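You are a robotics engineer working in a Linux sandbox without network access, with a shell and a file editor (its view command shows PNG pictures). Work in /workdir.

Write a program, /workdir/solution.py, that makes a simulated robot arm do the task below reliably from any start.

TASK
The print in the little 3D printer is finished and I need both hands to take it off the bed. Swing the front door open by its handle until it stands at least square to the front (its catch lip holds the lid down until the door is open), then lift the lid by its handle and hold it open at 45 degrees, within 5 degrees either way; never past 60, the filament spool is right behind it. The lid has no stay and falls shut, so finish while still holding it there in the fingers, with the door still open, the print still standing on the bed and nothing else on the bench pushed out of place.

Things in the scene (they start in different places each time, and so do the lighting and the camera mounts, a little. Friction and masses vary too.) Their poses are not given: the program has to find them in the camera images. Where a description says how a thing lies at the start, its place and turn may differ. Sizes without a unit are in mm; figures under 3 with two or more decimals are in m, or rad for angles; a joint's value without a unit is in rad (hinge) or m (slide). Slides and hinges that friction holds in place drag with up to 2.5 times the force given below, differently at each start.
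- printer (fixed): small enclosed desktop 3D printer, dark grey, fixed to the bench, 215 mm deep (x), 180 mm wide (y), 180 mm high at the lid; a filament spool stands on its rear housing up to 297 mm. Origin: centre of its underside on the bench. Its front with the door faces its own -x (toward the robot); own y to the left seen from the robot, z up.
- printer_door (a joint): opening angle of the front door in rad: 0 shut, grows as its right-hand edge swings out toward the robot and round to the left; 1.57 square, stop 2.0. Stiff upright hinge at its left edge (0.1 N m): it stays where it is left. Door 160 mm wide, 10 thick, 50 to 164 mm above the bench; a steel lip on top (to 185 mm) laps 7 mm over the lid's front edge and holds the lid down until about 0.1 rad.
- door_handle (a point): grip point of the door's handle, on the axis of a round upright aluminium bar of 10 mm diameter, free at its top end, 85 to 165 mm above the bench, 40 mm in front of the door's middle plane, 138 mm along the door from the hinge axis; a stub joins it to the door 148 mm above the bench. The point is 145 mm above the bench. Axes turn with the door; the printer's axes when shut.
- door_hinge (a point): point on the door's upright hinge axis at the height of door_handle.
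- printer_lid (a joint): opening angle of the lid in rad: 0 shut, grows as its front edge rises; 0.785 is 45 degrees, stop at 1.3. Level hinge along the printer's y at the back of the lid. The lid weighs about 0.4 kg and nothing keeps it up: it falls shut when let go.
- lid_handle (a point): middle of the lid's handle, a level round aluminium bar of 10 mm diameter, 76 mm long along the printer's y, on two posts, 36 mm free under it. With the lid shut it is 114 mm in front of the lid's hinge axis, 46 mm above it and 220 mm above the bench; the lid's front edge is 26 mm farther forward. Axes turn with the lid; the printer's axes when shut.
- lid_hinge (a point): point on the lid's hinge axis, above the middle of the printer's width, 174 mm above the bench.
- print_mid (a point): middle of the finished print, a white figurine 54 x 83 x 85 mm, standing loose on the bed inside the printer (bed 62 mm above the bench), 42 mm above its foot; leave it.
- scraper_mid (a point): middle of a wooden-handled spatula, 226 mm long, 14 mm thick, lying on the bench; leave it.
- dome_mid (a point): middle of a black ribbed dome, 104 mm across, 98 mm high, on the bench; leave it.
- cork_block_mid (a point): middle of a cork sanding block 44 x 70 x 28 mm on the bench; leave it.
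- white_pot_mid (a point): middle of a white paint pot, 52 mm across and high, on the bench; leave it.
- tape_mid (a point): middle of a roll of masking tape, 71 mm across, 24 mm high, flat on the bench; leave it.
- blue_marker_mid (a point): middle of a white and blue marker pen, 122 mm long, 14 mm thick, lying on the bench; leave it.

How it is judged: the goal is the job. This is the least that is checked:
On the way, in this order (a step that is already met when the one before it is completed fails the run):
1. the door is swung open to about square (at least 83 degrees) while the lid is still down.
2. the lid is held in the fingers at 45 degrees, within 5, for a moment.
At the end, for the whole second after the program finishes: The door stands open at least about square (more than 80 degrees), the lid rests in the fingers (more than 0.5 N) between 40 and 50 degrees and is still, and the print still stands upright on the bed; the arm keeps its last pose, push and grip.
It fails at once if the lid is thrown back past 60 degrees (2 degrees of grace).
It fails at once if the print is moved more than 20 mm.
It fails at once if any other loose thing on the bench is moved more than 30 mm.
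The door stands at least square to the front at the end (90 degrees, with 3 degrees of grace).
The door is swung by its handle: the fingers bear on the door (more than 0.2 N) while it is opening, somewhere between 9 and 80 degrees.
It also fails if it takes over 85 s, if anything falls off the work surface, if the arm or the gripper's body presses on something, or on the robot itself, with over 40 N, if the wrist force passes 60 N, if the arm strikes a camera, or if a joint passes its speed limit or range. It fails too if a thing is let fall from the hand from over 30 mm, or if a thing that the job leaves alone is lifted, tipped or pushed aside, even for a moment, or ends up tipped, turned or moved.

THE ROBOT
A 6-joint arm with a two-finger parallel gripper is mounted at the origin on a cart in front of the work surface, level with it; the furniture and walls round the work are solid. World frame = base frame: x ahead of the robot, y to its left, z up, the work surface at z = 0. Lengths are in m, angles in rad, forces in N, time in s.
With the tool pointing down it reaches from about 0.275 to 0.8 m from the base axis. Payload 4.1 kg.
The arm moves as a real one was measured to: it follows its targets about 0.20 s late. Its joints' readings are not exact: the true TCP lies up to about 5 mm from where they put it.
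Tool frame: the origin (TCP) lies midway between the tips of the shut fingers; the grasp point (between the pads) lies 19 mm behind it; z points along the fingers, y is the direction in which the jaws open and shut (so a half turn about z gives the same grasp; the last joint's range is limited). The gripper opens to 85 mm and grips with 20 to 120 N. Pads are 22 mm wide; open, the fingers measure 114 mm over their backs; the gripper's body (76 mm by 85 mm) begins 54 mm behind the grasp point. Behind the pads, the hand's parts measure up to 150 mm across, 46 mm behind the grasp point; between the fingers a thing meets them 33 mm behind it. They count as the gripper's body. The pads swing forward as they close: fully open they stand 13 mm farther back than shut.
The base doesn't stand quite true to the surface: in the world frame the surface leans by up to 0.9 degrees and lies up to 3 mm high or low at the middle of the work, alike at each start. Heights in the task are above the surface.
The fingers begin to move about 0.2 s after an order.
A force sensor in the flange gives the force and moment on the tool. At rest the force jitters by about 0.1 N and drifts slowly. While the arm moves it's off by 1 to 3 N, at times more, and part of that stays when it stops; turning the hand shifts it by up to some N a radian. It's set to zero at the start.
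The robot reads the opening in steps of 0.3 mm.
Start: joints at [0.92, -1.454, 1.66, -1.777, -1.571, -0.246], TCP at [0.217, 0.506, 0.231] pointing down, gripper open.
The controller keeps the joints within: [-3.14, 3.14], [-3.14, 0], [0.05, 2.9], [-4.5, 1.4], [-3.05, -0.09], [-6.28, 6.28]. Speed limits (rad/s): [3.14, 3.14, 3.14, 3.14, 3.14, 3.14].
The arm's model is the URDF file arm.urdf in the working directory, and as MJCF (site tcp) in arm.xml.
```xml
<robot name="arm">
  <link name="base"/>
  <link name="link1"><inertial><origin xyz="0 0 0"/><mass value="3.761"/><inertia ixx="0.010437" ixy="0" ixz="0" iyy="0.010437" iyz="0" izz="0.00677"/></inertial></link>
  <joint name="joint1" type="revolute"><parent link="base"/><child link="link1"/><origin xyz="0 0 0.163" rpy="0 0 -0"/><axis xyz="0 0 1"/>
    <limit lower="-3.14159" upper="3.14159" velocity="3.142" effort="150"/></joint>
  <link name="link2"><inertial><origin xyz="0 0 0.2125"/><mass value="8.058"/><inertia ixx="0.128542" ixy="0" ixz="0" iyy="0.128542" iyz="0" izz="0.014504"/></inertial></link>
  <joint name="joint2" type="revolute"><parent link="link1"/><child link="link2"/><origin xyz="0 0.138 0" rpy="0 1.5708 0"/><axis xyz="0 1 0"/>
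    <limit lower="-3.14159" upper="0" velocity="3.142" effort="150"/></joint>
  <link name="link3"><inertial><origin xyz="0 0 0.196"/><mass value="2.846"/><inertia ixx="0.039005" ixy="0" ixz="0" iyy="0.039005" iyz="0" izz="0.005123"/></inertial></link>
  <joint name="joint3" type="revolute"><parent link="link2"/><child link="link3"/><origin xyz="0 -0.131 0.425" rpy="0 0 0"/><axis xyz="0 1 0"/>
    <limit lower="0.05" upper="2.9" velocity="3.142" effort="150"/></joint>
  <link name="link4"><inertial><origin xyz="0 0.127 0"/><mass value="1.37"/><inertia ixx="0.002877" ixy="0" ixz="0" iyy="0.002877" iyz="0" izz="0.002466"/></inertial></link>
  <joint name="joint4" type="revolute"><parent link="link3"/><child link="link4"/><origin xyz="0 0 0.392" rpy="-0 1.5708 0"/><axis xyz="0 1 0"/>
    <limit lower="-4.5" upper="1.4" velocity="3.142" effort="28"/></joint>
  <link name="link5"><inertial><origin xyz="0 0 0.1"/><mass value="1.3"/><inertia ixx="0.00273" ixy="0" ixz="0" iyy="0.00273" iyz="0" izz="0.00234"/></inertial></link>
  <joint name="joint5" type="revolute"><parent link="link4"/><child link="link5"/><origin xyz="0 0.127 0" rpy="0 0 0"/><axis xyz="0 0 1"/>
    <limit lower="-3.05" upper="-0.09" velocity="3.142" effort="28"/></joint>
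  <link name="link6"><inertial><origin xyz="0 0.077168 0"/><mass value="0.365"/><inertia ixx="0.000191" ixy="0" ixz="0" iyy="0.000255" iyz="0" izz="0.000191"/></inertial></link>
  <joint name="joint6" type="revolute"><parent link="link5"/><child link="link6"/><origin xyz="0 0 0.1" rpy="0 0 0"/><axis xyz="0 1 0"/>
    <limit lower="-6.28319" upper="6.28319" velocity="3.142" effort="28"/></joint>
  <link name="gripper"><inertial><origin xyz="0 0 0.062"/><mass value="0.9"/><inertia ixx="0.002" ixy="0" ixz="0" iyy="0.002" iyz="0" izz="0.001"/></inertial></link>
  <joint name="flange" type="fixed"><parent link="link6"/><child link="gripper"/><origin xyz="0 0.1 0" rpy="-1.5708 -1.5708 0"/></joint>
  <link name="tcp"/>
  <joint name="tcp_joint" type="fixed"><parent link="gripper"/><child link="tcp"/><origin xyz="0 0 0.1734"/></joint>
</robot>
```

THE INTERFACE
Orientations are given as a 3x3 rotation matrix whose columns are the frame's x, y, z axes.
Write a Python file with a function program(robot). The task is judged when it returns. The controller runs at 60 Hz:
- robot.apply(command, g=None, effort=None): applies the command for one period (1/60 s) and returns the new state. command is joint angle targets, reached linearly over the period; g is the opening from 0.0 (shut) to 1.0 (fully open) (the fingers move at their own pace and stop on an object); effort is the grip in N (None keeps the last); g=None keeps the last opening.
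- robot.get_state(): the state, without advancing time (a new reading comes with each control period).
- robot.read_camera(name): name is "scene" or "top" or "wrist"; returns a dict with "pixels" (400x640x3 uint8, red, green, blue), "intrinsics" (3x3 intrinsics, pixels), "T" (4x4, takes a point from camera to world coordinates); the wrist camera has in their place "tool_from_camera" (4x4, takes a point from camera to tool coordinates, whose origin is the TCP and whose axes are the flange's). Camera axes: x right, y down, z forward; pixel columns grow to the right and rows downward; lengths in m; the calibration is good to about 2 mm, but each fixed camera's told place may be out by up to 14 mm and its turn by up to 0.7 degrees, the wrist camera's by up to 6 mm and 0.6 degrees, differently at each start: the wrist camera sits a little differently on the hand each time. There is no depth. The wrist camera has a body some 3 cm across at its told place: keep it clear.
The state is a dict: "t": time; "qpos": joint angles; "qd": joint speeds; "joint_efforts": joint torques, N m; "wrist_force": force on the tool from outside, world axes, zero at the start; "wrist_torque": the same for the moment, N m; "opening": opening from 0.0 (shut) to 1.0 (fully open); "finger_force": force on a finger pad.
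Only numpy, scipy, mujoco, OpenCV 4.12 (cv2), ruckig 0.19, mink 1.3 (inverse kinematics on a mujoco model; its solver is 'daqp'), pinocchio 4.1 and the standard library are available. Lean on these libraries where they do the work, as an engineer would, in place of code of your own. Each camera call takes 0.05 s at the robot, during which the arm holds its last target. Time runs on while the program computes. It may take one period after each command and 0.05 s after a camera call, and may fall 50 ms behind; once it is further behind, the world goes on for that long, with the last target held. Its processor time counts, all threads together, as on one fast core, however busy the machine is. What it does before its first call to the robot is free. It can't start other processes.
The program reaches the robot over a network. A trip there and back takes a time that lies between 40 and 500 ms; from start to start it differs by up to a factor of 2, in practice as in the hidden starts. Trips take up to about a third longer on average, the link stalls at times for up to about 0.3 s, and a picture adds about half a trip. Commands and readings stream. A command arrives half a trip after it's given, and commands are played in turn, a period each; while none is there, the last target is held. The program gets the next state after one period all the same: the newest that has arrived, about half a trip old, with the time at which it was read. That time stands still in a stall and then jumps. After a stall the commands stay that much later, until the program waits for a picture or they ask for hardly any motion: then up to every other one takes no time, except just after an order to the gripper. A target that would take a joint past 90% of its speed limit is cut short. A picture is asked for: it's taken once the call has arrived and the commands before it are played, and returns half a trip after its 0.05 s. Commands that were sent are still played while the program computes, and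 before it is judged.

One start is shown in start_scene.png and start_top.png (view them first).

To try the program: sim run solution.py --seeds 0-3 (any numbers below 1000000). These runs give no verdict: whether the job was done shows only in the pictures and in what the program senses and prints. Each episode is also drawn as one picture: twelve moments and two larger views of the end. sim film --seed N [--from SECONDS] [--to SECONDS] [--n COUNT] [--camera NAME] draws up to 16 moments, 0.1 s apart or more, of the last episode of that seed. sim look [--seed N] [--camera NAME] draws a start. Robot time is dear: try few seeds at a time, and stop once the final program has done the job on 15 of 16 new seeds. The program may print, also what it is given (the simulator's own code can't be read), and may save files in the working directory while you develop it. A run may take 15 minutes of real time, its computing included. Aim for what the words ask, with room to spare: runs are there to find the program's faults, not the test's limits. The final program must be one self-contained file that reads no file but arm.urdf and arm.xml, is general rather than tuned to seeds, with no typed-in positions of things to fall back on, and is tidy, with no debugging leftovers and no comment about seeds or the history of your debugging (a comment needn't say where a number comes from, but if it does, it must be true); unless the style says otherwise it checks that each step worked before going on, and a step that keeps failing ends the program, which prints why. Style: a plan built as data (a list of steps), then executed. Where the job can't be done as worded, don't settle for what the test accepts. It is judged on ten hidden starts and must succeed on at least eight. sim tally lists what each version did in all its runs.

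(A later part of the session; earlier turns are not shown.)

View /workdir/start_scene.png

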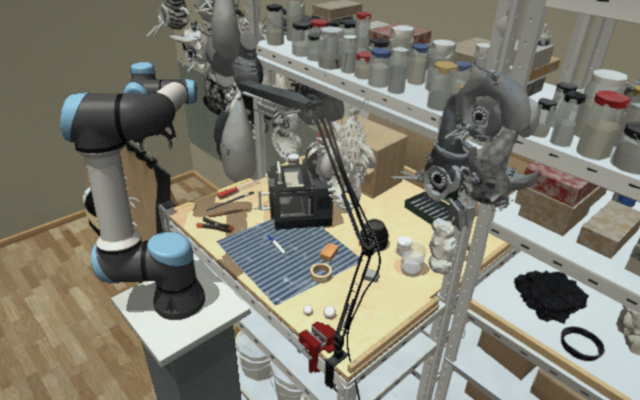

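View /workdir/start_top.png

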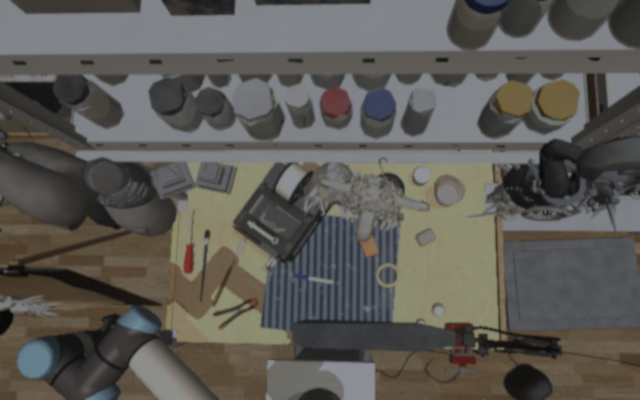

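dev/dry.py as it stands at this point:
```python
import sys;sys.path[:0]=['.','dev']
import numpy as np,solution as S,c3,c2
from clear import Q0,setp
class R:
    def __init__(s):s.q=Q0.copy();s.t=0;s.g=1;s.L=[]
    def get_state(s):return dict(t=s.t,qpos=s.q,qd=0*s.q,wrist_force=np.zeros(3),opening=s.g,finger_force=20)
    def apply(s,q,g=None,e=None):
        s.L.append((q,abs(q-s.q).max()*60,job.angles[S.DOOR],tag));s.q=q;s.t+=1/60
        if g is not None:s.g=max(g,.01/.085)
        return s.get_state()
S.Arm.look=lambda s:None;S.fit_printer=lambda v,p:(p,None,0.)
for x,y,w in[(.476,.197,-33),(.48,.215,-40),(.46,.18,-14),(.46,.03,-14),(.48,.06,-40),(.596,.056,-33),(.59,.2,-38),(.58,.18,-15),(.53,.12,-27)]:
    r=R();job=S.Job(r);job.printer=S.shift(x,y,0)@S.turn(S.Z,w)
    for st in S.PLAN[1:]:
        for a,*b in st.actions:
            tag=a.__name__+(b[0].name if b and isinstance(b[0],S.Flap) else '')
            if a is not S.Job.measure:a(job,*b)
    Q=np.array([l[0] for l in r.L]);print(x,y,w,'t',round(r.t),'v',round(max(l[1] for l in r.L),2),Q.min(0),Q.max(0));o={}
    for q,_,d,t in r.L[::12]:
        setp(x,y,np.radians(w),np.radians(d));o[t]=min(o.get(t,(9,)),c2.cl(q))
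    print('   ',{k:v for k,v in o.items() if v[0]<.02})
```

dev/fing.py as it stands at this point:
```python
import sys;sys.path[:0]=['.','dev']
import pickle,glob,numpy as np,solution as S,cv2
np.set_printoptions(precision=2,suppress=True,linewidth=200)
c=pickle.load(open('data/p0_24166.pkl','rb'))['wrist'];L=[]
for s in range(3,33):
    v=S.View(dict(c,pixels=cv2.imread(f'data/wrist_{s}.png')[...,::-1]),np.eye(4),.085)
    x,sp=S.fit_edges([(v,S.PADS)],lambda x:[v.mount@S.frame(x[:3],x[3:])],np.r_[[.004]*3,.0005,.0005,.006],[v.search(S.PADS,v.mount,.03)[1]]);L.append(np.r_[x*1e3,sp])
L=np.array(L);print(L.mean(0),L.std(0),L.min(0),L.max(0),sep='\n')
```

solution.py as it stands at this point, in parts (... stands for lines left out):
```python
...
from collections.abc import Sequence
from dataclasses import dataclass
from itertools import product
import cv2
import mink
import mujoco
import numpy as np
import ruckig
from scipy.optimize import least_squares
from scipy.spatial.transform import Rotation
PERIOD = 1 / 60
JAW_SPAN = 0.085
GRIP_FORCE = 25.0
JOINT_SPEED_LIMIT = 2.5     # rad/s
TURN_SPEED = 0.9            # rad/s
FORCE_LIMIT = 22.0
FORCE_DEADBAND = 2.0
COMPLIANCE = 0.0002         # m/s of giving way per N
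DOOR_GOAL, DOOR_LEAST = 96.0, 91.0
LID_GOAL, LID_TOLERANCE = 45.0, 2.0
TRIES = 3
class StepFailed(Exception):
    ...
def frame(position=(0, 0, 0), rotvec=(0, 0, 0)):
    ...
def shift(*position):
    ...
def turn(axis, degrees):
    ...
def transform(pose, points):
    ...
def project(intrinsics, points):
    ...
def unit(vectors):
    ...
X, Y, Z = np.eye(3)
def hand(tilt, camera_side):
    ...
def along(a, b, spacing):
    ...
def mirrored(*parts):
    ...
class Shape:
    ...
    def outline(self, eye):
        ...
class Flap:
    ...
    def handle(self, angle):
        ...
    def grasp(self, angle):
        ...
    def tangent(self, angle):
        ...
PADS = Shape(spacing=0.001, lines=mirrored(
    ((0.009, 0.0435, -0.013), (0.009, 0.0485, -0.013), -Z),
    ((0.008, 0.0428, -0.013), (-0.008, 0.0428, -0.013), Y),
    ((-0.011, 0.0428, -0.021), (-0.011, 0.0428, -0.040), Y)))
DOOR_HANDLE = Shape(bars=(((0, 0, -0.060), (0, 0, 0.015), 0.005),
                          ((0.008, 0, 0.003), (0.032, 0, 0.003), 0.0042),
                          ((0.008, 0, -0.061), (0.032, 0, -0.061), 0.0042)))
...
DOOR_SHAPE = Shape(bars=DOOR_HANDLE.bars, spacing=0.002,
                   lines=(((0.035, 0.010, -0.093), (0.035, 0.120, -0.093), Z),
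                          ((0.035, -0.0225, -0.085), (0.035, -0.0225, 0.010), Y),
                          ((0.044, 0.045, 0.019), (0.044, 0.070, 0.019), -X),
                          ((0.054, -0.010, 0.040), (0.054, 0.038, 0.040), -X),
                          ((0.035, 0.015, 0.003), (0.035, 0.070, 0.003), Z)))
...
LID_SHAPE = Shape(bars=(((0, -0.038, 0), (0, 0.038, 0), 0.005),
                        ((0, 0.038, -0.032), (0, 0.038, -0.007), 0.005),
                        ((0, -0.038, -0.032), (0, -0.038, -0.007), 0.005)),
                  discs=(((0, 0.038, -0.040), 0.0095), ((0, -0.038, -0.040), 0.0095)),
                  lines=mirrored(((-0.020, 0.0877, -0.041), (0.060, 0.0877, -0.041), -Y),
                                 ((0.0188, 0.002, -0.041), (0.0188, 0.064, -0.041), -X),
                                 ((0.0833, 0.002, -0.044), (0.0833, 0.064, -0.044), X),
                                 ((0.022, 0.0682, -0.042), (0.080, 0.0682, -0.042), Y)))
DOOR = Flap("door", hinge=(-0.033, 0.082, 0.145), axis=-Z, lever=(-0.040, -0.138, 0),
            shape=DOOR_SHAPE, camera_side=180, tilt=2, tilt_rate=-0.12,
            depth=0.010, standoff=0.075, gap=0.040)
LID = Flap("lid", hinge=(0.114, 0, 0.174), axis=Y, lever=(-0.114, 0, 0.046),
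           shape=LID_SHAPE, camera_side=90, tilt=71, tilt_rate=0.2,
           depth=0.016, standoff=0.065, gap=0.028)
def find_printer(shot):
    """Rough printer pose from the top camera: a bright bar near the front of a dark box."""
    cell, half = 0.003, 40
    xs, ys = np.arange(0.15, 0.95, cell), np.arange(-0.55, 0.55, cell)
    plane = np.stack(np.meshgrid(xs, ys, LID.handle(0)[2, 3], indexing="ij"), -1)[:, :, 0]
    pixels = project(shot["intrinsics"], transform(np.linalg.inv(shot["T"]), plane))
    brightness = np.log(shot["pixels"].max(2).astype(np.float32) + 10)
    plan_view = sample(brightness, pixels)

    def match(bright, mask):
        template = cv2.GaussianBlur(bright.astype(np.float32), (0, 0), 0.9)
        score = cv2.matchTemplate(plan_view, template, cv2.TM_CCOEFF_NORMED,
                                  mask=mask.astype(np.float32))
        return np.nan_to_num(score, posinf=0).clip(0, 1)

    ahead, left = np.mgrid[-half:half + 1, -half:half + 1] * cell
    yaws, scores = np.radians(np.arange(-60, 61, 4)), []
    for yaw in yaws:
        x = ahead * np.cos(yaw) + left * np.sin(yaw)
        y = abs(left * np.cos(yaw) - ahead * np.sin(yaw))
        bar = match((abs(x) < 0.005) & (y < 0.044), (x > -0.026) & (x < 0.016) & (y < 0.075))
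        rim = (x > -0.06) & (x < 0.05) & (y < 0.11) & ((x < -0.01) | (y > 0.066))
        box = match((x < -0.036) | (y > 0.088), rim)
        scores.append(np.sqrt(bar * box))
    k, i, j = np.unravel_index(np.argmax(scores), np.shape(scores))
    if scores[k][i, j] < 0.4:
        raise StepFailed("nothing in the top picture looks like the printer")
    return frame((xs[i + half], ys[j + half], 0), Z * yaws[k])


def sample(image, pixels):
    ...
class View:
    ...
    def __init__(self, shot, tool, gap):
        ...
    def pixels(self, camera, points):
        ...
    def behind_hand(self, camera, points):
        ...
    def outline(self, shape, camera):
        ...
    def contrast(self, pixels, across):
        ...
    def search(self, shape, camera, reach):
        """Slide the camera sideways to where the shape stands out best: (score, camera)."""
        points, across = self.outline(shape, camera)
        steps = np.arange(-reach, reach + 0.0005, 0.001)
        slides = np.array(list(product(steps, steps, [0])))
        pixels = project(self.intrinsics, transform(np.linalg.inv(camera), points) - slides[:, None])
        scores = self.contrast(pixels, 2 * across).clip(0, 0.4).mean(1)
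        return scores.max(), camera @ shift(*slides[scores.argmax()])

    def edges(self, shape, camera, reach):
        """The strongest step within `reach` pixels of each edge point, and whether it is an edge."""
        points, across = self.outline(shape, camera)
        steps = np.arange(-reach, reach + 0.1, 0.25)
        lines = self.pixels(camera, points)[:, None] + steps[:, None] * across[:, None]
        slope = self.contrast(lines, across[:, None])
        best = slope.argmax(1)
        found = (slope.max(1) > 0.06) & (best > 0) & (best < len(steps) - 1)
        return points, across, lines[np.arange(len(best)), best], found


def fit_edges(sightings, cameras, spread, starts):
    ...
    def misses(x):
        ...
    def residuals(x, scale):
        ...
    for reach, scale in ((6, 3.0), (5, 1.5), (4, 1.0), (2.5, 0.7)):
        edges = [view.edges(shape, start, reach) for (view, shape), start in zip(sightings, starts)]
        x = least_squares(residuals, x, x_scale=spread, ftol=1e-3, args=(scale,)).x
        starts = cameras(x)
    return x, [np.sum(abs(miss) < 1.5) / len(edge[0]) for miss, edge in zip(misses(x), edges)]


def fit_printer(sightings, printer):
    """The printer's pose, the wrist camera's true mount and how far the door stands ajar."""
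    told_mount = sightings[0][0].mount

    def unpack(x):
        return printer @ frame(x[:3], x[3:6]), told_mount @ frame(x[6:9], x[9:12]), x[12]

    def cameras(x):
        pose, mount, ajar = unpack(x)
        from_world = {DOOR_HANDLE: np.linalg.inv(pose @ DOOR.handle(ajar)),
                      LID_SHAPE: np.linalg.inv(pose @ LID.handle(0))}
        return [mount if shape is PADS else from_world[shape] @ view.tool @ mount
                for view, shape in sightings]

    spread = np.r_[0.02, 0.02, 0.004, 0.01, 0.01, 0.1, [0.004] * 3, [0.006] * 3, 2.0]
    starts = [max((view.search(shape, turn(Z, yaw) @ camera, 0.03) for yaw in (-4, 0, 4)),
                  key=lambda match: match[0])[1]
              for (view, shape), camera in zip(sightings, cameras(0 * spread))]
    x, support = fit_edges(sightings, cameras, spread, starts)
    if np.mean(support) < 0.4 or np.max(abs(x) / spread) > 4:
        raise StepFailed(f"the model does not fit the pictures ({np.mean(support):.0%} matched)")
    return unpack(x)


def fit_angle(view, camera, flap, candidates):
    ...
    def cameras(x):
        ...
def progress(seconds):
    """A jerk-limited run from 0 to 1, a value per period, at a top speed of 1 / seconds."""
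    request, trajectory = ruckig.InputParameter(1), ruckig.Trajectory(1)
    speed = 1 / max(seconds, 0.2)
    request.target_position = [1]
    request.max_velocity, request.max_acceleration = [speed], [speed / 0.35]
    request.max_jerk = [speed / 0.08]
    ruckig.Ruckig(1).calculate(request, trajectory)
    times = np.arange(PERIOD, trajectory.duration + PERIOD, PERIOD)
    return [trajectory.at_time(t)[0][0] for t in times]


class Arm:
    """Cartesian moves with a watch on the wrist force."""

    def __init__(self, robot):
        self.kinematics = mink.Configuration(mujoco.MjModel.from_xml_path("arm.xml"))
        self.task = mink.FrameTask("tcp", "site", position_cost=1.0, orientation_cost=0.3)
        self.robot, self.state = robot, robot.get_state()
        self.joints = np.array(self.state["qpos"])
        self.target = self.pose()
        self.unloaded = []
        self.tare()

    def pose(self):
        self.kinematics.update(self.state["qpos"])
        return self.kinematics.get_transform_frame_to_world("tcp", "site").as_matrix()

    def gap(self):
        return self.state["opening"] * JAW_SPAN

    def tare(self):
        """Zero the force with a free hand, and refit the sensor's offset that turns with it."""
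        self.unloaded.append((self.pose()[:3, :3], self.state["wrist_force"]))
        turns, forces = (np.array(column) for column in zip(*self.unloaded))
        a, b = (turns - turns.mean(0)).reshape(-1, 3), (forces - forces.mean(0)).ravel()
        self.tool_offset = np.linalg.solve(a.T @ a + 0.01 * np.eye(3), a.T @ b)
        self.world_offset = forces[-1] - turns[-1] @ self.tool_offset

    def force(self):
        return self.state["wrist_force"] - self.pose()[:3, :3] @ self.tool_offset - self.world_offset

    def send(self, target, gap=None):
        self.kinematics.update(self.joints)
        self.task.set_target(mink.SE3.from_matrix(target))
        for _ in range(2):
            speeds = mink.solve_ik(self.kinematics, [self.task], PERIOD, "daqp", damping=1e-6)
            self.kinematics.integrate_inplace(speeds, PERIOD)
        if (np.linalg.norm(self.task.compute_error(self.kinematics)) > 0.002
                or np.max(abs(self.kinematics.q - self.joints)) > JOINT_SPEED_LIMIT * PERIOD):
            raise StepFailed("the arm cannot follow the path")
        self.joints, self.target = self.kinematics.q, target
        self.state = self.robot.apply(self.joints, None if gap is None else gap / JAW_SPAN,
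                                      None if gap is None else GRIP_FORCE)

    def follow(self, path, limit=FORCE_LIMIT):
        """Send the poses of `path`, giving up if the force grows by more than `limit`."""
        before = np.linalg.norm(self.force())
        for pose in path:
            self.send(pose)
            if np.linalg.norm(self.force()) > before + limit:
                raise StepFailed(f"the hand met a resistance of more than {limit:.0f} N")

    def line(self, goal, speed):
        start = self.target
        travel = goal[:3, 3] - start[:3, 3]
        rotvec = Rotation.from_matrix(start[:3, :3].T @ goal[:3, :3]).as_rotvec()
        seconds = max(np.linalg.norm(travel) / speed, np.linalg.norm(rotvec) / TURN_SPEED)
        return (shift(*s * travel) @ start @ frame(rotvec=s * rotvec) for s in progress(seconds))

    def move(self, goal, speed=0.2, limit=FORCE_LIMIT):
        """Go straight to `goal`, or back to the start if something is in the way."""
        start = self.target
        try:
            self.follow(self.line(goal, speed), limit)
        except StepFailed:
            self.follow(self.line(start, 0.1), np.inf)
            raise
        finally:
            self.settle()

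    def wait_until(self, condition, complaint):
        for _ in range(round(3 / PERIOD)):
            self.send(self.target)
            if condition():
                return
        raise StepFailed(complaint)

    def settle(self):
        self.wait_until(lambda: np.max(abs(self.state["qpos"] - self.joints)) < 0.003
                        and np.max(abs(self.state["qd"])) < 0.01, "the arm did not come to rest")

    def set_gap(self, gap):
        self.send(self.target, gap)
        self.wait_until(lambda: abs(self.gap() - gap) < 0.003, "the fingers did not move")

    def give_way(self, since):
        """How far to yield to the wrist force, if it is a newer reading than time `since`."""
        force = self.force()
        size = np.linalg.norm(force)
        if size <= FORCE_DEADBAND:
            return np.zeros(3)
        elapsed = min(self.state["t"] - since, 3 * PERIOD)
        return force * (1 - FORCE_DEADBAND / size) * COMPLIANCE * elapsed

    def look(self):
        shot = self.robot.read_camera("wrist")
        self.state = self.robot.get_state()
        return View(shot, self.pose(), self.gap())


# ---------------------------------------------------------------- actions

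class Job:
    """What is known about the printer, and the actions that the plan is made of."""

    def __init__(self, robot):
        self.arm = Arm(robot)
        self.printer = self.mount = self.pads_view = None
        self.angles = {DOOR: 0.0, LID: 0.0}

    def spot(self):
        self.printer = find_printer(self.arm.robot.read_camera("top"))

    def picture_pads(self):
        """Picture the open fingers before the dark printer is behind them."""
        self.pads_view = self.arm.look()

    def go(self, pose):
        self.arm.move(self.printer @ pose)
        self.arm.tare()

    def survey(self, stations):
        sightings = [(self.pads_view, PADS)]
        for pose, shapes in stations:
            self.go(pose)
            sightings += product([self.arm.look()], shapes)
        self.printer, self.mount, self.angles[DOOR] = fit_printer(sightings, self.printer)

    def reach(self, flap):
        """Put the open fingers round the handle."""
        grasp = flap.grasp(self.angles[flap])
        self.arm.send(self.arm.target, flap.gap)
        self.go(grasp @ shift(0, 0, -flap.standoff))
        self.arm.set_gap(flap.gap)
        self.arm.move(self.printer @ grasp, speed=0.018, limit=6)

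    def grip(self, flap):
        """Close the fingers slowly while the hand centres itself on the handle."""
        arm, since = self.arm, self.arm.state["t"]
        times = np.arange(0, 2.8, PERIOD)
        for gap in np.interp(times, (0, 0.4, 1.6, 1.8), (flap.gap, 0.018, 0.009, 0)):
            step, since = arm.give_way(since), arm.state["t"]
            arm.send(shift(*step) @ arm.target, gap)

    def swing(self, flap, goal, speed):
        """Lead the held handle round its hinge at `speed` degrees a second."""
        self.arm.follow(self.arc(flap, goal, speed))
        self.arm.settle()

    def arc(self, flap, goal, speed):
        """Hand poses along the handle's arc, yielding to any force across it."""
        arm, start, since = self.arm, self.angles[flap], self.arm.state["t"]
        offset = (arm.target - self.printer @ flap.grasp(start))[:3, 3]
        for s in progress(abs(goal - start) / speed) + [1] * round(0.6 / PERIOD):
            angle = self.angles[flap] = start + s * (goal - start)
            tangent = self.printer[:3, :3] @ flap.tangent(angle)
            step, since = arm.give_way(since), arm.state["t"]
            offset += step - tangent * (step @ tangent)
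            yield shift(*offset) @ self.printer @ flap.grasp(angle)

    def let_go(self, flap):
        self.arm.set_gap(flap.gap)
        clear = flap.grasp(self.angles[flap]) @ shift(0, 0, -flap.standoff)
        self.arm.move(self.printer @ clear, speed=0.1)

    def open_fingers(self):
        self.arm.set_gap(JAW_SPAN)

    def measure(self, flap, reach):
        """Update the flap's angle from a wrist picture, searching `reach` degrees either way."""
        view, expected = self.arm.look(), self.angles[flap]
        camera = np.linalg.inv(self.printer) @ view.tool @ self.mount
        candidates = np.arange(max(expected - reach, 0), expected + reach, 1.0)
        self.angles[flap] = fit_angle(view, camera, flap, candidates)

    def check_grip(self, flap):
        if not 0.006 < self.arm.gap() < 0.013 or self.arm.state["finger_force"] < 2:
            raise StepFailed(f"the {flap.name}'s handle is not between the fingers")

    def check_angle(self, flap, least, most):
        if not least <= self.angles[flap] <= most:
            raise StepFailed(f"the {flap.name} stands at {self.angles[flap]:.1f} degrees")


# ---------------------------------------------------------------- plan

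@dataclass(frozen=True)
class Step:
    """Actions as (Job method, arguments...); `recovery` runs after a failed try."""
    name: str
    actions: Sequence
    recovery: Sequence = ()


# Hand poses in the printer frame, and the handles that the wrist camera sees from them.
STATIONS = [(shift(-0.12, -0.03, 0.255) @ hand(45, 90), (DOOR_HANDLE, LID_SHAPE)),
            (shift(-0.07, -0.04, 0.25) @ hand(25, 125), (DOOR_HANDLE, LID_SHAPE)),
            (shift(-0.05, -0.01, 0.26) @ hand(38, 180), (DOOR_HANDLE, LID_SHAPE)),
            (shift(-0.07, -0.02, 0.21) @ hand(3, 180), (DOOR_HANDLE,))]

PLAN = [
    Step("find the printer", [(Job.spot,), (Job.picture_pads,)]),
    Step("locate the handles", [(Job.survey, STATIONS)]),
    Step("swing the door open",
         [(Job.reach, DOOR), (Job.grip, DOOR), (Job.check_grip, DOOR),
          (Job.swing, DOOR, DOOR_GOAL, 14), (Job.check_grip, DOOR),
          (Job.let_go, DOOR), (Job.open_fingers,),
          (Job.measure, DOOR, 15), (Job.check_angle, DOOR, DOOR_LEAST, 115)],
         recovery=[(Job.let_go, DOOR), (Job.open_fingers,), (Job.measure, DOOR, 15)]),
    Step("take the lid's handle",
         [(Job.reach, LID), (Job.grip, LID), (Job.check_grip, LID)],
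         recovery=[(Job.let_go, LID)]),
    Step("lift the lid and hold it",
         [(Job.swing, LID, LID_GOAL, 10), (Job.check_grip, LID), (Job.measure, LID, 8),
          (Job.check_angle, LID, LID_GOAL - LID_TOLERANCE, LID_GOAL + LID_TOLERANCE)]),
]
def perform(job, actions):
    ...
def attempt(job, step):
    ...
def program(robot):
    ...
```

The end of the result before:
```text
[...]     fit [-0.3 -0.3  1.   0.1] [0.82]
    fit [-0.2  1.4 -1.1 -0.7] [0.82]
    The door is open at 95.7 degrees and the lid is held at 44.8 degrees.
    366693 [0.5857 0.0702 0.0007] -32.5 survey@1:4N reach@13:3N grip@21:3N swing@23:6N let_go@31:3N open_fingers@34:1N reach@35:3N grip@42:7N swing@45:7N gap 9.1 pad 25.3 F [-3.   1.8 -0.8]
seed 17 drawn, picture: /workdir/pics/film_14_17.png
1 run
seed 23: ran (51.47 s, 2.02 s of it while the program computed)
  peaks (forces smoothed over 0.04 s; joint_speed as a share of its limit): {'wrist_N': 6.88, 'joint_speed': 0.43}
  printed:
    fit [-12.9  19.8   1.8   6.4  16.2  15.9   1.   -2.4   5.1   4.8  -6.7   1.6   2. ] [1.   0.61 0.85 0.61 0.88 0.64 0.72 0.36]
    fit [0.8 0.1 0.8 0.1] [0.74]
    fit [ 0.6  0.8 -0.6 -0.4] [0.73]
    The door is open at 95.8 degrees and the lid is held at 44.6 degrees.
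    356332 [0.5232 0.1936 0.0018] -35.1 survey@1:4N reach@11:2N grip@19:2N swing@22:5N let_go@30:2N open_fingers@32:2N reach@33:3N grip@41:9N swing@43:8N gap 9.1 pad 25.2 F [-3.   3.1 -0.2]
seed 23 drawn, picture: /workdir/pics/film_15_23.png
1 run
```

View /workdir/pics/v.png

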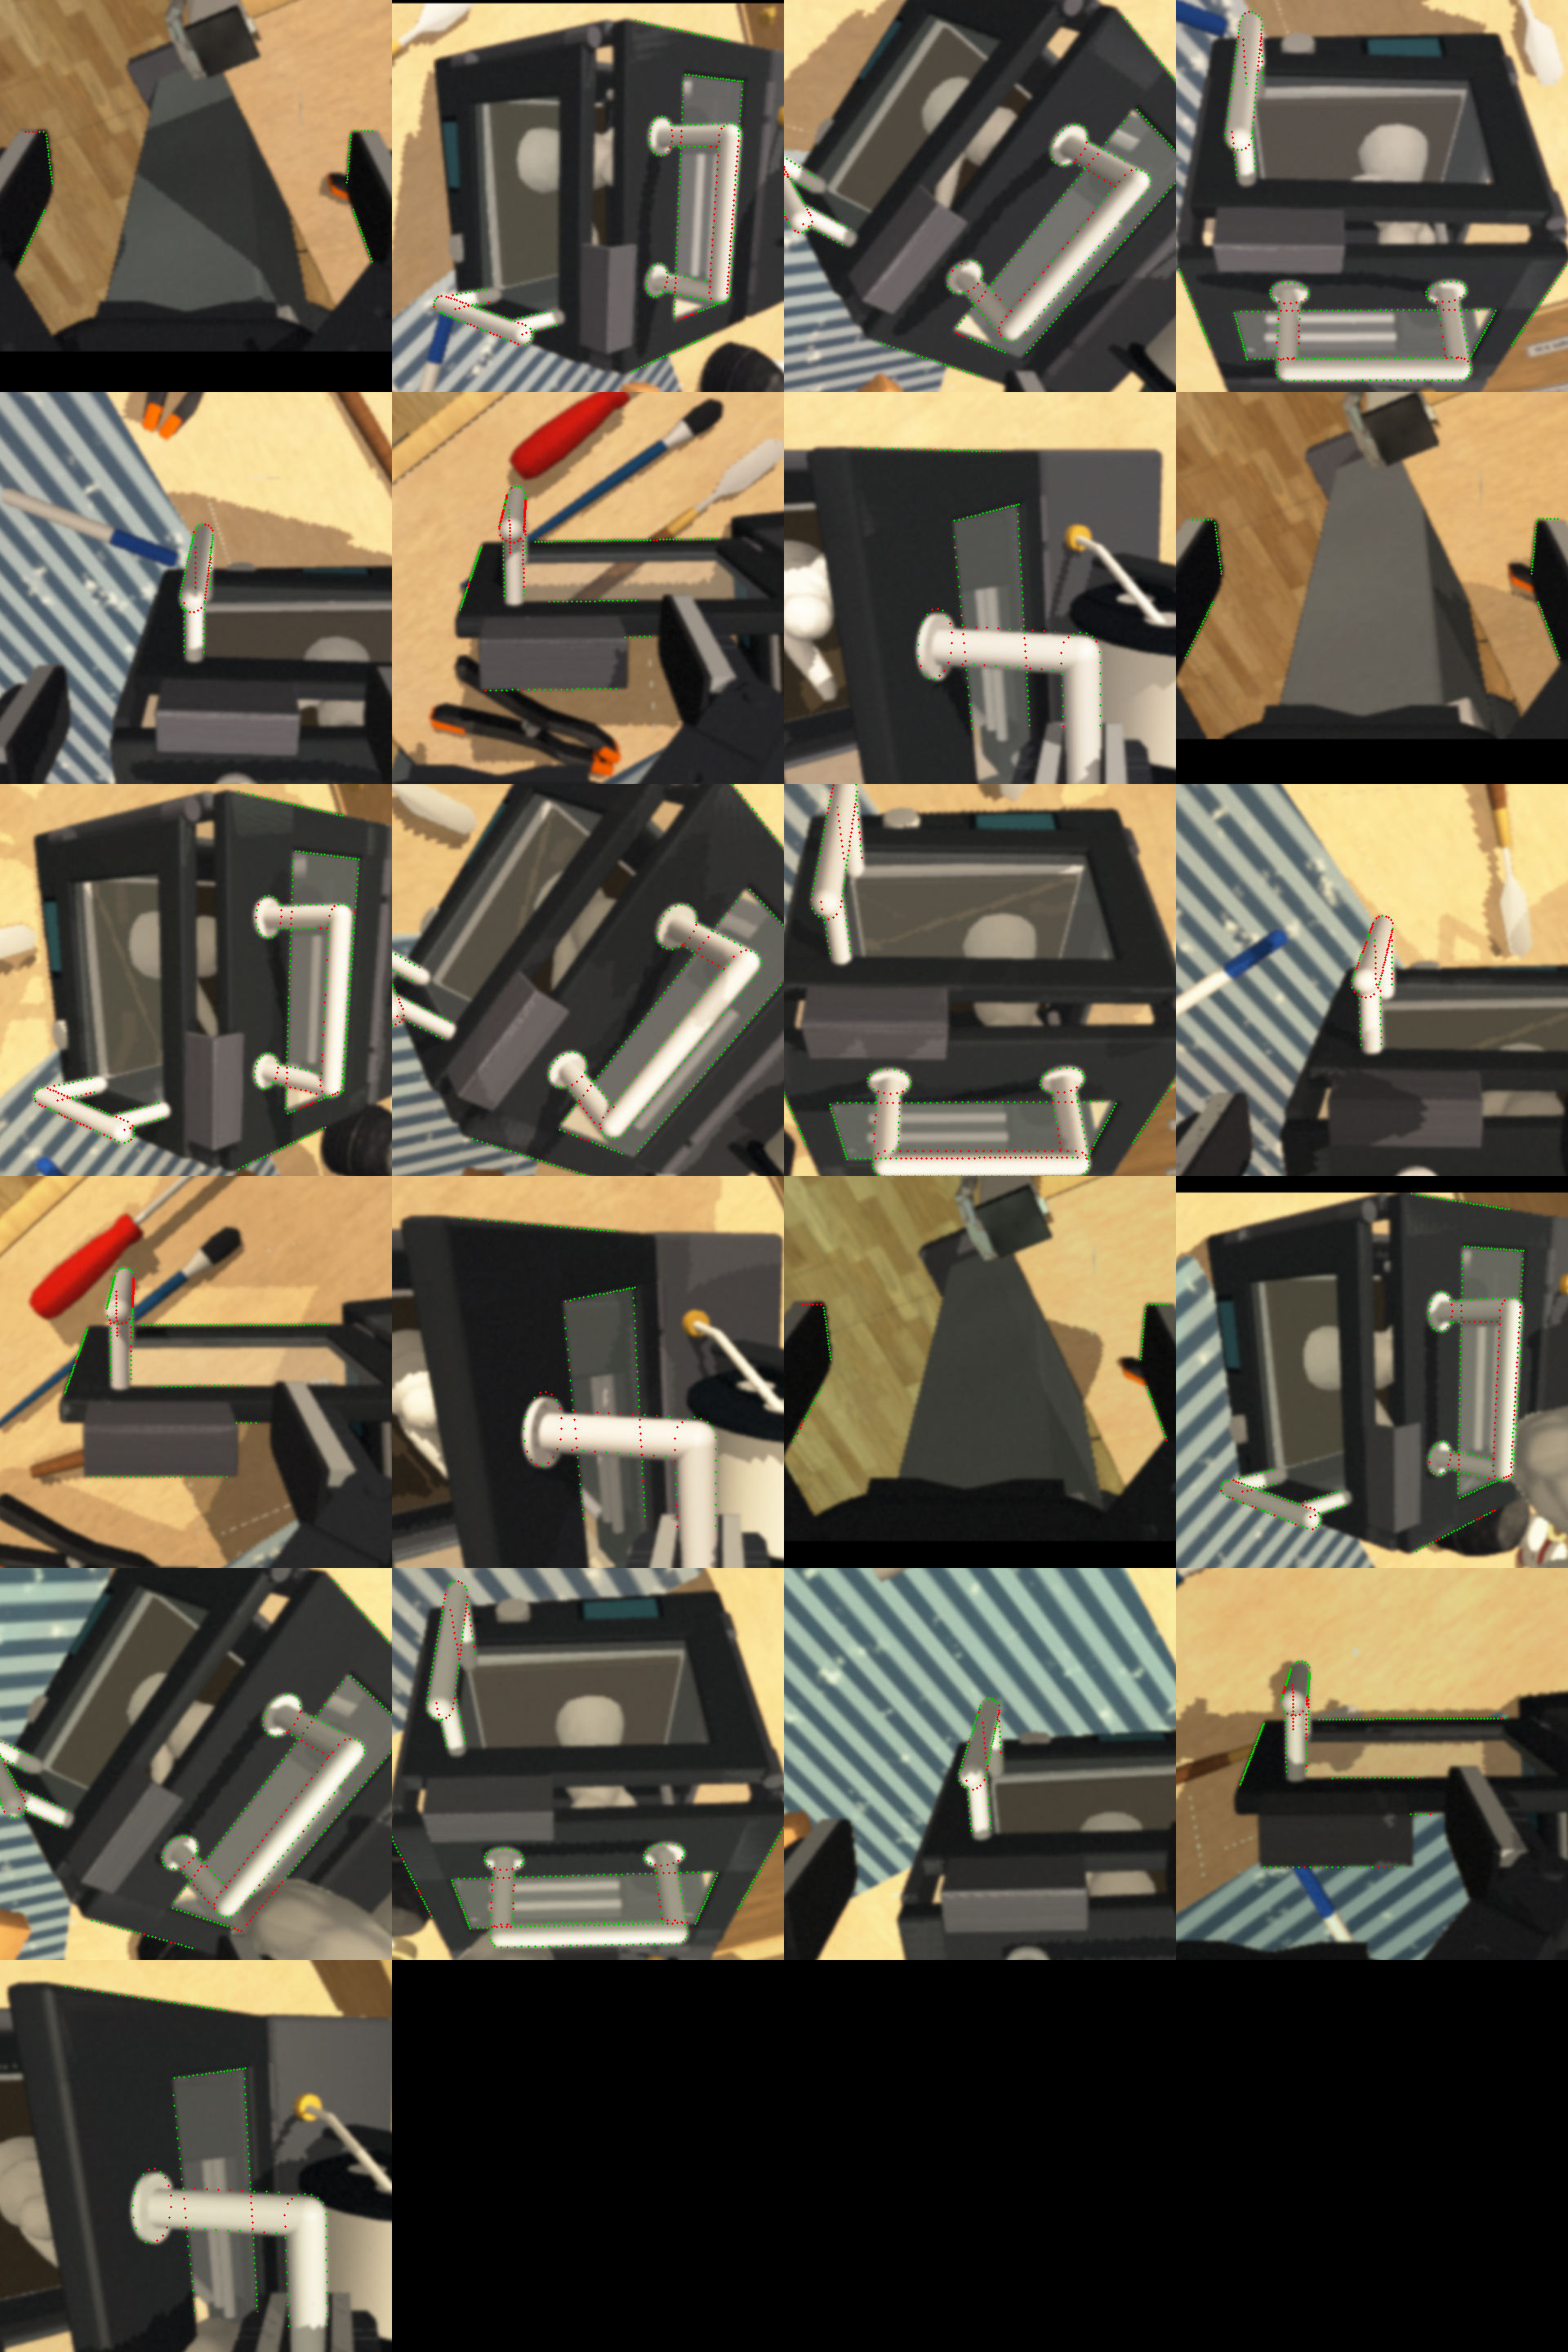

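```bash
cd /workdir; python - <<'E'
s=open('solution.py').read()
def rep(a,b):
    global s
    assert s.count(a)==1,a
    s=s.replace(a,b)
rep('''def fit_printer(sightings, printer):
    """The printer's pose, the wrist camera's true mount and how far the door stands ajar."""''','''def fit_printer(sightings, printer, reach):
    """The printer's pose, the wrist camera's true mount and how far the door stands ajar.

    `printer` is the pose known so far, which may be out by up to `reach`.
    """''')
rep("@ camera, 0.03) for yaw","@ camera, reach) for yaw")
rep("    def survey(self, stations):\n","    def survey(self, stations, reach):\n")
rep("fit_printer(sightings, self.printer)","fit_printer(sightings, self.printer, reach)")
rep("and the handles that the wrist camera sees from them.\n","and the shapes that the wrist camera looks for from them.\nFIRST_LOOK = [(shift(-0.12, -0.015, 0.265) @ hand(45, 90), (LID_SHAPE,))]\n")
rep('''    Step("locate the handles", [(Job.survey, STATIONS)]),''','''    Step("locate the lid", [(Job.survey, FIRST_LOOK, 0.05)]),
    Step("locate the handles", [(Job.survey, STATIONS, 0.018)]),''')
rep("shift(-0.12, -0.03, 0.255)","shift(-0.12, -0.035, 0.25)")
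rep("shift(-0.05, -0.01, 0.26)","shift(-0.05, -0.02, 0.26)")
rep("shift(-0.07, -0.02, 0.21)","shift(-0.075, -0.035, 0.21)")
open('solution.py','w').write(s)
E
sed -i 's/lambda v,p:/lambda v,p,r:/' dev/dry.py
cat > dev/stress.py <<'E'
import sys;sys.path[:0]=['.']
import pickle,glob,time,cv2,numpy as np,solution as S
np.set_printoptions(precision=1,suppress=True,linewidth=200);cv2.setNumThreads(1);rng=np.random.default_rng(1)
for fn in glob.glob('data/r_*')+glob.glob('data/old/r_*'):
    d=pickle.load(open(fn,'rb'));V=[S.View(*s[1:]) for s in d['shots'][1:]];full=[(V[0],S.PADS)]+[(v,s) for v,(_,sh) in zip(V[1:],S.STATIONS) for s in sh]
    T=S.fit_printer(full,d['rough'],.03)[0];o=[]
    for k in range(4):
        a=rng.uniform(0,6.3);P=S.frame((T[0,3]+.038*np.cos(a),T[1,3]+.038*np.sin(a),0),S.Z*(np.arctan2(T[1,0],T[0,0])+rng.choice([-.12,.12])));t=time.process_time()
        P1=S.fit_printer([full[0],(V[1],S.LID_SHAPE)],P,.05)[0];P2=S.fit_printer(full,P1,.018)[0]
        o.append([np.linalg.norm((p-T)[:3,3])*1e3 for p in(P1,P2)]+[np.degrees((np.linalg.inv(T)@P2)[1,0])])
    print(fn,*np.array(o),round(time.process_time()-t,1))
E
cat > dev/stress2.py <<'E'
import sys;sys.path[:0]=['.']
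import pickle,glob,cv2,numpy as np
src=open('solution.py').read().replace("    if scores[k][i, j] < 0.4:","    M=np.max(scores,0);b=M[i,j];M[max(i-12,0):i+12,max(j-12,0):j+12]=0;L.append((xs[i+half],ys[j+half],np.degrees(yaws[k]),b,M.max(),b-M.max()))\n    if 0:")
L=[];exec(src);d=pickle.load(open('data/p0_24166.pkl','rb'))['top']
for f in glob.glob('data/top_*'):find_printer(dict(d,pixels=cv2.imread(f)[...,::-1]))
print(len(L),np.min(L,0).round(2),np.max(L,0).round(2))
E
export OMP_NUM_THREADS=1; python dev/stress.py & (for s in $(seq 27 62); do f=$(sim look --seed $s --camera top | sed 's/picture: //'); mv $f data/top_$s.png; done; python dev/stress2.py) & python dev/dry.py | grep ' t '; wait
```

```bash
cd /workdir; sed -n '/- motion/,$p' solution.py; awk 'length>100{print FILENAME": "FNR}' solution.py
```

```text
0.476 0.197 -33 t 40 v 1.48 [ 0.156 -1.825  1.66  -3.489 -2.704 -2.41 ] [ 0.92  -1.23   2.285 -1.777 -1.484 -0.241]
0.48 0.215 -40 t 40 v 1.19 [ 0.226 -1.723  1.66  -3.155 -2.788 -2.218] [ 0.92  -1.223  2.171 -1.777 -1.496 -0.148]
0.46 0.18 -14 t 40 v 1.99 [ 0.031 -2.103  1.66  -3.913 -2.3   -2.866] [ 0.92  -1.312  2.555 -1.777 -1.452 -0.246]
0.46 0.03 -14 t 41 v 2.22 [-0.503 -2.623  1.66  -4.087 -1.916 -3.284] [ 0.92  -1.443  2.839 -1.777 -1.386 -0.246]
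0.48 0.06 -40 t 41 v 1.82 [-0.172 -1.994  1.66  -3.725 -2.585 -2.615] [ 0.92  -1.289  2.446 -1.777 -1.471 -0.246]
0.596 0.056 -33 t 41 v 1.73 [-0.164 -1.759  1.66  -3.755 -2.332 -2.73 ] [ 0.92  -1.149  2.272 -1.777 -1.456 -0.246]
0.59 0.2 -38 t 40 v 1.42 [ 0.144 -1.554  1.518 -3.368 -2.678 -2.335] [ 0.92  -1.06   2.001 -1.777 -1.485 -0.246]
0.58 0.18 -15 t 40 v 1.74 [ 0.027 -1.786  1.66  -3.814 -2.174 -2.853] [ 0.92  -1.159  2.316 -1.777 -1.445 -0.246]
0.53 0.12 -27 t 40 v 1.83 [-0.062 -1.898  1.66  -3.8   -2.388 -2.733] [ 0.92  -1.224  2.39  -1.777 -1.459 -0.246]
data/r_366693.pkl [2.5 0.2 0. ] [2.4 0.2 0. ] [2.8 0.1 0. ] [2.2 0.1 0. ] 1.6
data/r_356332.pkl [30.8  0.2 -0. ] [2.  0.2 0. ] [1.8 0.2 0. ] [2.1 0.3 0. ] 1.6
60 [ 4.7e-01 -2.1e-01 -4.0e+01  5.9e-01  5.4e-01  1.0e-02] [0.8  0.22 0.   0.85 0.62 0.32]
Traceback (most recent call last):
  File "/workdir/dev/stress.py", line 9, in <module>
    P1=S.fit_printer([full[0],(V[1],S.LID_SHAPE)],P,.05)[0];P2=S.fit_printer(full,P1,.018)[0]
       ~~~~~~~~~~~~~^^^^^^^^^^^^^^^^^^^^^^^^^^^^^^^^^^^^
  File "/workdir/solution.py", line 314, in fit_printer
    raise StepFailed(f"the model does not fit the pictures ({np.mean(support):.0%} matched)")
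solution.StepFailed: the model does not fit the pictures (72% matched)
```

```text
# ---------------------------------------------------------------- motion

def progress(seconds):
    """A jerk-limited run from 0 to 1, a value per period, at a top speed of 1 / seconds."""
    request, trajectory = ruckig.InputParameter(1), ruckig.Trajectory(1)
    speed = 1 / max(seconds, 0.2)
    request.target_position = [1]
    request.max_velocity, request.max_acceleration = [speed], [speed / 0.35]
    request.max_jerk = [speed / 0.08]
    ruckig.Ruckig(1).calculate(request, trajectory)
    times = np.arange(PERIOD, trajectory.duration + PERIOD, PERIOD)
    return [trajectory.at_time(t)[0][0] for t in times]


class Arm:
    """Cartesian moves with a watch on the wrist force."""

    def __init__(self, robot):
        self.kinematics = mink.Configuration(mujoco.MjModel.from_xml_path("arm.xml"))
        self.task = mink.FrameTask("tcp", "site", position_cost=1.0, orientation_cost=0.3)
        self.robot, self.state = robot, robot.get_state()
        self.joints = np.array(self.state["qpos"])
        self.target = self.pose()
        self.unloaded = []
        self.tare()

    def pose(self):
        self.kinematics.update(self.state["qpos"])
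        return self.kinematics.get_transform_frame_to_world("tcp", "site").as_matrix()

    def gap(self):
        return self.state["opening"] * JAW_SPAN

    def tare(self):
        """Zero the force with a free hand, and refit the sensor's offset that turns with it."""
        self.unloaded.append((self.pose()[:3, :3], self.state["wrist_force"]))
        turns, forces = (np.array(column) for column in zip(*self.unloaded))
        a, b = (turns - turns.mean(0)).reshape(-1, 3), (forces - forces.mean(0)).ravel()
        self.tool_offset = np.linalg.solve(a.T @ a + 0.01 * np.eye(3), a.T @ b)
        self.world_offset = forces[-1] - turns[-1] @ self.tool_offset

    def force(self):
        return self.state["wrist_force"] - self.pose()[:3, :3] @ self.tool_offset - self.world_offset

    def send(self, target, gap=None):
        self.kinematics.update(self.joints)
        self.task.set_target(mink.SE3.from_matrix(target))
        for _ in range(2):
            speeds = mink.solve_ik(self.kinematics, [self.task], PERIOD, "daqp", damping=1e-6)
            self.kinematics.integrate_inplace(speeds, PERIOD)
        if (np.linalg.norm(self.task.compute_error(self.kinematics)) > 0.002
                or np.max(abs(self.kinematics.q - self.joints)) > JOINT_SPEED_LIMIT * PERIOD):
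            raise StepFailed("the arm cannot follow the path")
        self.joints, self.target = self.kinematics.q, target
        self.state = self.robot.apply(self.joints, None if gap is None else gap / JAW_SPAN,
                                      None if gap is None else GRIP_FORCE)

    def follow(self, path, limit=FORCE_LIMIT):
        """Send the poses of `path`, giving up if the force grows by more than `limit`."""
        before = np.linalg.norm(self.force())
        for pose in path:
            self.send(pose)
            if np.linalg.norm(self.force()) > before + limit:
                raise StepFailed(f"the hand met a resistance of more than {limit:.0f} N")

    def line(self, goal, speed):
        start = self.target
        travel = goal[:3, 3] - start[:3, 3]
        rotvec = Rotation.from_matrix(start[:3, :3].T @ goal[:3, :3]).as_rotvec()
        seconds = max(np.linalg.norm(travel) / speed, np.linalg.norm(rotvec) / TURN_SPEED)
        return (shift(*s * travel) @ start @ frame(rotvec=s * rotvec) for s in progress(seconds))

    def move(self, goal, speed=0.2, limit=FORCE_LIMIT):
        """Go straight to `goal`, or back to the start if something is in the way."""
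        start = self.target
        try:
            self.follow(self.line(goal, speed), limit)
        except StepFailed:
            self.follow(self.line(start, 0.1), np.inf)
            raise
        finally:
            self.settle()

    def wait_until(self, condition, complaint):
        for _ in range(round(3 / PERIOD)):
            self.send(self.target)
            if condition():
                return
        raise StepFailed(complaint)

    def settle(self):
        self.wait_until(lambda: np.max(abs(self.state["qpos"] - self.joints)) < 0.003
                        and np.max(abs(self.state["qd"])) < 0.01, "the arm did not come to rest")

    def set_gap(self, gap):
        self.send(self.target, gap)
        self.wait_until(lambda: abs(self.gap() - gap) < 0.003, "the fingers did not move")

    def give_way(self, since):
        """How far to yield to the wrist force, if it is a newer reading than time `since`."""
        force = self.force()
        size = np.linalg.norm(force)
        if size <= FORCE_DEADBAND:
            return np.zeros(3)
        elapsed = min(self.state["t"] - since, 3 * PERIOD)
        return force * (1 - FORCE_DEADBAND / size) * COMPLIANCE * elapsed

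    def look(self):
        shot = self.robot.read_camera("wrist")
        self.state = self.robot.get_state()
        return View(shot, self.pose(), self.gap())


# ---------------------------------------------------------------- actions

class Job:
    """What is known about the printer, and the actions that the plan is made of."""

    def __init__(self, robot):
        self.arm = Arm(robot)
        self.printer = self.mount = self.pads_view = None
        self.angles = {DOOR: 0.0, LID: 0.0}

    def spot(self):
        self.printer = find_printer(self.arm.robot.read_camera("top"))

    def picture_pads(self):
        """Picture the open fingers before the dark printer is behind them."""
        self.pads_view = self.arm.look()

    def go(self, pose):
        self.arm.move(self.printer @ pose)
        self.arm.tare()

    def survey(self, stations, reach):
        sightings = [(self.pads_view, PADS)]
        for pose, shapes in stations:
            self.go(pose)
            sightings += product([self.arm.look()], shapes)
        self.printer, self.mount, self.angles[DOOR] = fit_printer(sightings, self.printer, reach)

    def reach(self, flap):
        """Put the open fingers round the handle."""
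        grasp = flap.grasp(self.angles[flap])
        self.arm.send(self.arm.target, flap.gap)
        self.go(grasp @ shift(0, 0, -flap.standoff))
        self.arm.set_gap(flap.gap)
        self.arm.move(self.printer @ grasp, speed=0.018, limit=6)

    def grip(self, flap):
        """Close the fingers slowly while the hand centres itself on the handle."""
        arm, since = self.arm, self.arm.state["t"]
        times = np.arange(0, 2.8, PERIOD)
        for gap in np.interp(times, (0, 0.4, 1.6, 1.8), (flap.gap, 0.018, 0.009, 0)):
            step, since = arm.give_way(since), arm.state["t"]
            arm.send(shift(*step) @ arm.target, gap)

    def swing(self, flap, goal, speed):
        """Lead the held handle round its hinge at `speed` degrees a second."""
        self.arm.follow(self.arc(flap, goal, speed))
        self.arm.settle()

    def arc(self, flap, goal, speed):
        """Hand poses along the handle's arc, yielding to any force across it."""
        arm, start, since = self.arm, self.angles[flap], self.arm.state["t"]
        offset = (arm.target - self.printer @ flap.grasp(start))[:3, 3]
        for s in progress(abs(goal - start) / speed) + [1] * round(0.6 / PERIOD):
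            angle = self.angles[flap] = start + s * (goal - start)
            tangent = self.printer[:3, :3] @ flap.tangent(angle)
            step, since = arm.give_way(since), arm.state["t"]
            offset += step - tangent * (step @ tangent)
            yield shift(*offset) @ self.printer @ flap.grasp(angle)

    def let_go(self, flap):
        self.arm.set_gap(flap.gap)
        clear = flap.grasp(self.angles[flap]) @ shift(0, 0, -flap.standoff)
        self.arm.move(self.printer @ clear, speed=0.1)

    def open_fingers(self):
        self.arm.set_gap(JAW_SPAN)

    def measure(self, flap, reach):
        """Update the flap's angle from a wrist picture, searching `reach` degrees either way."""
        view, expected = self.arm.look(), self.angles[flap]
        camera = np.linalg.inv(self.printer) @ view.tool @ self.mount
        candidates = np.arange(max(expected - reach, 0), expected + reach, 1.0)
        self.angles[flap] = fit_angle(view, camera, flap, candidates)

    def check_grip(self, flap):
        if not 0.006 < self.arm.gap() < 0.013 or self.arm.state["finger_force"] < 2:
            raise StepFailed(f"the {flap.name}'s handle is not between the fingers")

    def check_angle(self, flap, least, most):
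        if not least <= self.angles[flap] <= most:
            raise StepFailed(f"the {flap.name} stands at {self.angles[flap]:.1f} degrees")


# ---------------------------------------------------------------- plan

@dataclass(frozen=True)
class Step:
    """Actions as (Job method, arguments...); `recovery` runs after a failed try."""
    name: str
    actions: Sequence
    recovery: Sequence = ()


# Hand poses in the printer frame, and the shapes that the wrist camera looks for from them.
FIRST_LOOK = [(shift(-0.12, -0.015, 0.265) @ hand(45, 90), (LID_SHAPE,))]
STATIONS = [(shift(-0.12, -0.035, 0.25) @ hand(45, 90), (DOOR_HANDLE, LID_SHAPE)),
            (shift(-0.07, -0.04, 0.25) @ hand(25, 125), (DOOR_HANDLE, LID_SHAPE)),
            (shift(-0.05, -0.02, 0.26) @ hand(38, 180), (DOOR_HANDLE, LID_SHAPE)),
            (shift(-0.075, -0.035, 0.21) @ hand(3, 180), (DOOR_HANDLE,))]

PLAN = [
    Step("find the printer", [(Job.spot,), (Job.picture_pads,)]),
    Step("locate the lid", [(Job.survey, FIRST_LOOK, 0.05)]),
    Step("locate the handles", [(Job.survey, STATIONS, 0.018)]),
    Step("swing the door open",
         [(Job.reach, DOOR), (Job.grip, DOOR), (Job.check_grip, DOOR),
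          (Job.swing, DOOR, DOOR_GOAL, 14), (Job.check_grip, DOOR),
          (Job.let_go, DOOR), (Job.open_fingers,),
          (Job.measure, DOOR, 15), (Job.check_angle, DOOR, DOOR_LEAST, 115)],
         recovery=[(Job.let_go, DOOR), (Job.open_fingers,), (Job.measure, DOOR, 15)]),
    Step("take the lid's handle",
         [(Job.reach, LID), (Job.grip, LID), (Job.check_grip, LID)],
         recovery=[(Job.let_go, LID)]),
    Step("lift the lid and hold it",
         [(Job.swing, LID, LID_GOAL, 10), (Job.check_grip, LID), (Job.measure, LID, 8),
          (Job.check_angle, LID, LID_GOAL - LID_TOLERANCE, LID_GOAL + LID_TOLERANCE)]),
]


def perform(job, actions):
    for action, *arguments in actions:
        action(job, *arguments)


def attempt(job, step):
    """Carry out a step, trying again after a failure; the last failure is passed on."""
    for tries_left in reversed(range(TRIES)):
        try:
            return perform(job, step.actions)
        except StepFailed as failure:
            if not tries_left:
                raise
            print(f"Trying again to {step.name}: {failure}.")
            perform(job, step.recovery)


def program(robot):
    cv2.setNumThreads(1)
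    job = Job(robot)
    for step in PLAN:
        try:
            attempt(job, step)
        except StepFailed as failure:
            print(f"Stopped, could not {step.name}: {failure}.")
            return
    print(f"The door is open at {job.angles[DOOR]:.1f} degrees "
          f"and the lid is held at {job.angles[LID]:.1f} degrees.")
solution.py: 253
solution.py: 258
solution.py: 376
```

```bash
cd /workdir; python - <<'E'
s=open('solution.py').read()
def rep(a,b):
    global s
    assert s.count(a)==1,a
    s=s.replace(a,b)
rep("Slide the camera sideways to where the shape stands out best","Slide the camera along the shape's x and y to the best match")
rep("project(self.intrinsics, transform(np.linalg.inv(camera), points) - slides[:, None])","self.pixels(camera, points - slides[:, None])")
rep("camera @ shift(*slides[scores.argmax()])","shift(*slides[scores.argmax()]) @ camera")
rep("of each edge point, and whether it is an edge.","of each edge point, and if it is clear.")
rep('''        return self.state["wrist_force"] - self.pose()[:3, :3] @ self.tool_offset - self.world_offset''','''        offset = self.pose()[:3, :3] @ self.tool_offset + self.world_offset
        return self.state["wrist_force"] - offset''')
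rep('''    plan_view = sample(brightness, pixels)
''','''    plan_view = sample(brightness, pixels)
    darkness = np.percentile(plan_view, 80) - cv2.blur(plan_view, (17, 17))
    darkness = (darkness / darkness.max()).clip(0, 1)
''')
rep("np.sqrt(bar * box)","np.cbrt(bar * box * darkness)")
rep("scores[k][i, j] < 0.4:","scores[k][i, j] < 0.5:")
open('solution.py','w').write(s)
E
sed -i 's/< 0.4:/< 0.5:/; s/^L=\[\];/np.set_printoptions(suppress=True);L=[];/' dev/stress2.py; export OMP_NUM_THREADS=1; python dev/stress.py & python dev/stress2.py; wait;  awk 'length>100{print FILENAME": "FNR}' solution.py
```

```text
data/r_366693.pkl [2.5 0.1 0. ] [2.4 0.1 0. ] [2.8 0.1 0. ] [2.6 0.2 0. ] 1.7
data/r_356332.pkl [1.9 0.3 0. ] [2.  0.2 0. ] [1.6 0.3 0. ] [2.  0.2 0. ] 1.9
data/r_347178.pkl [ 3.4  0.1 -0. ] [3.5 0.  0. ] [ 3.5  0.1 -0. ] [3.4 0.1 0. ] 1.8
data/old/r_369861.pkl [0.8 0.  0. ] [1.3 0.1 0. ] [1.  0.1 0. ] [1.  0.1 0. ] 1.7
data/old/r_379970.pkl [2.5 0.1 0. ] [2.7 0.1 0. ] [2.4 0.1 0. ] [ 2.3  0.1 -0. ] 1.9
data/old/r_363114.pkl [ 2.5  0.2 -0. ] [ 2.4  0.2 -0. ] [ 2.4  0.2 -0. ] [ 2.2  0.1 -0. ] 1.8
Traceback (most recent call last):
  File "/workdir/dev/stress2.py", line 5, in <module>
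    for f in glob.glob('data/top_*'):find_printer(dict(d,pixels=cv2.imread(f)[...,::-1]))
                                     ~~~~~~~~~~~~^^^^^^^^^^^^^^^^^^^^^^^^^^^^^^^^^^^^^^^^
  File "<string>", line 203, in find_printer
ValueError: operands could not be broadcast together with shapes (187,287) (267,367)
```

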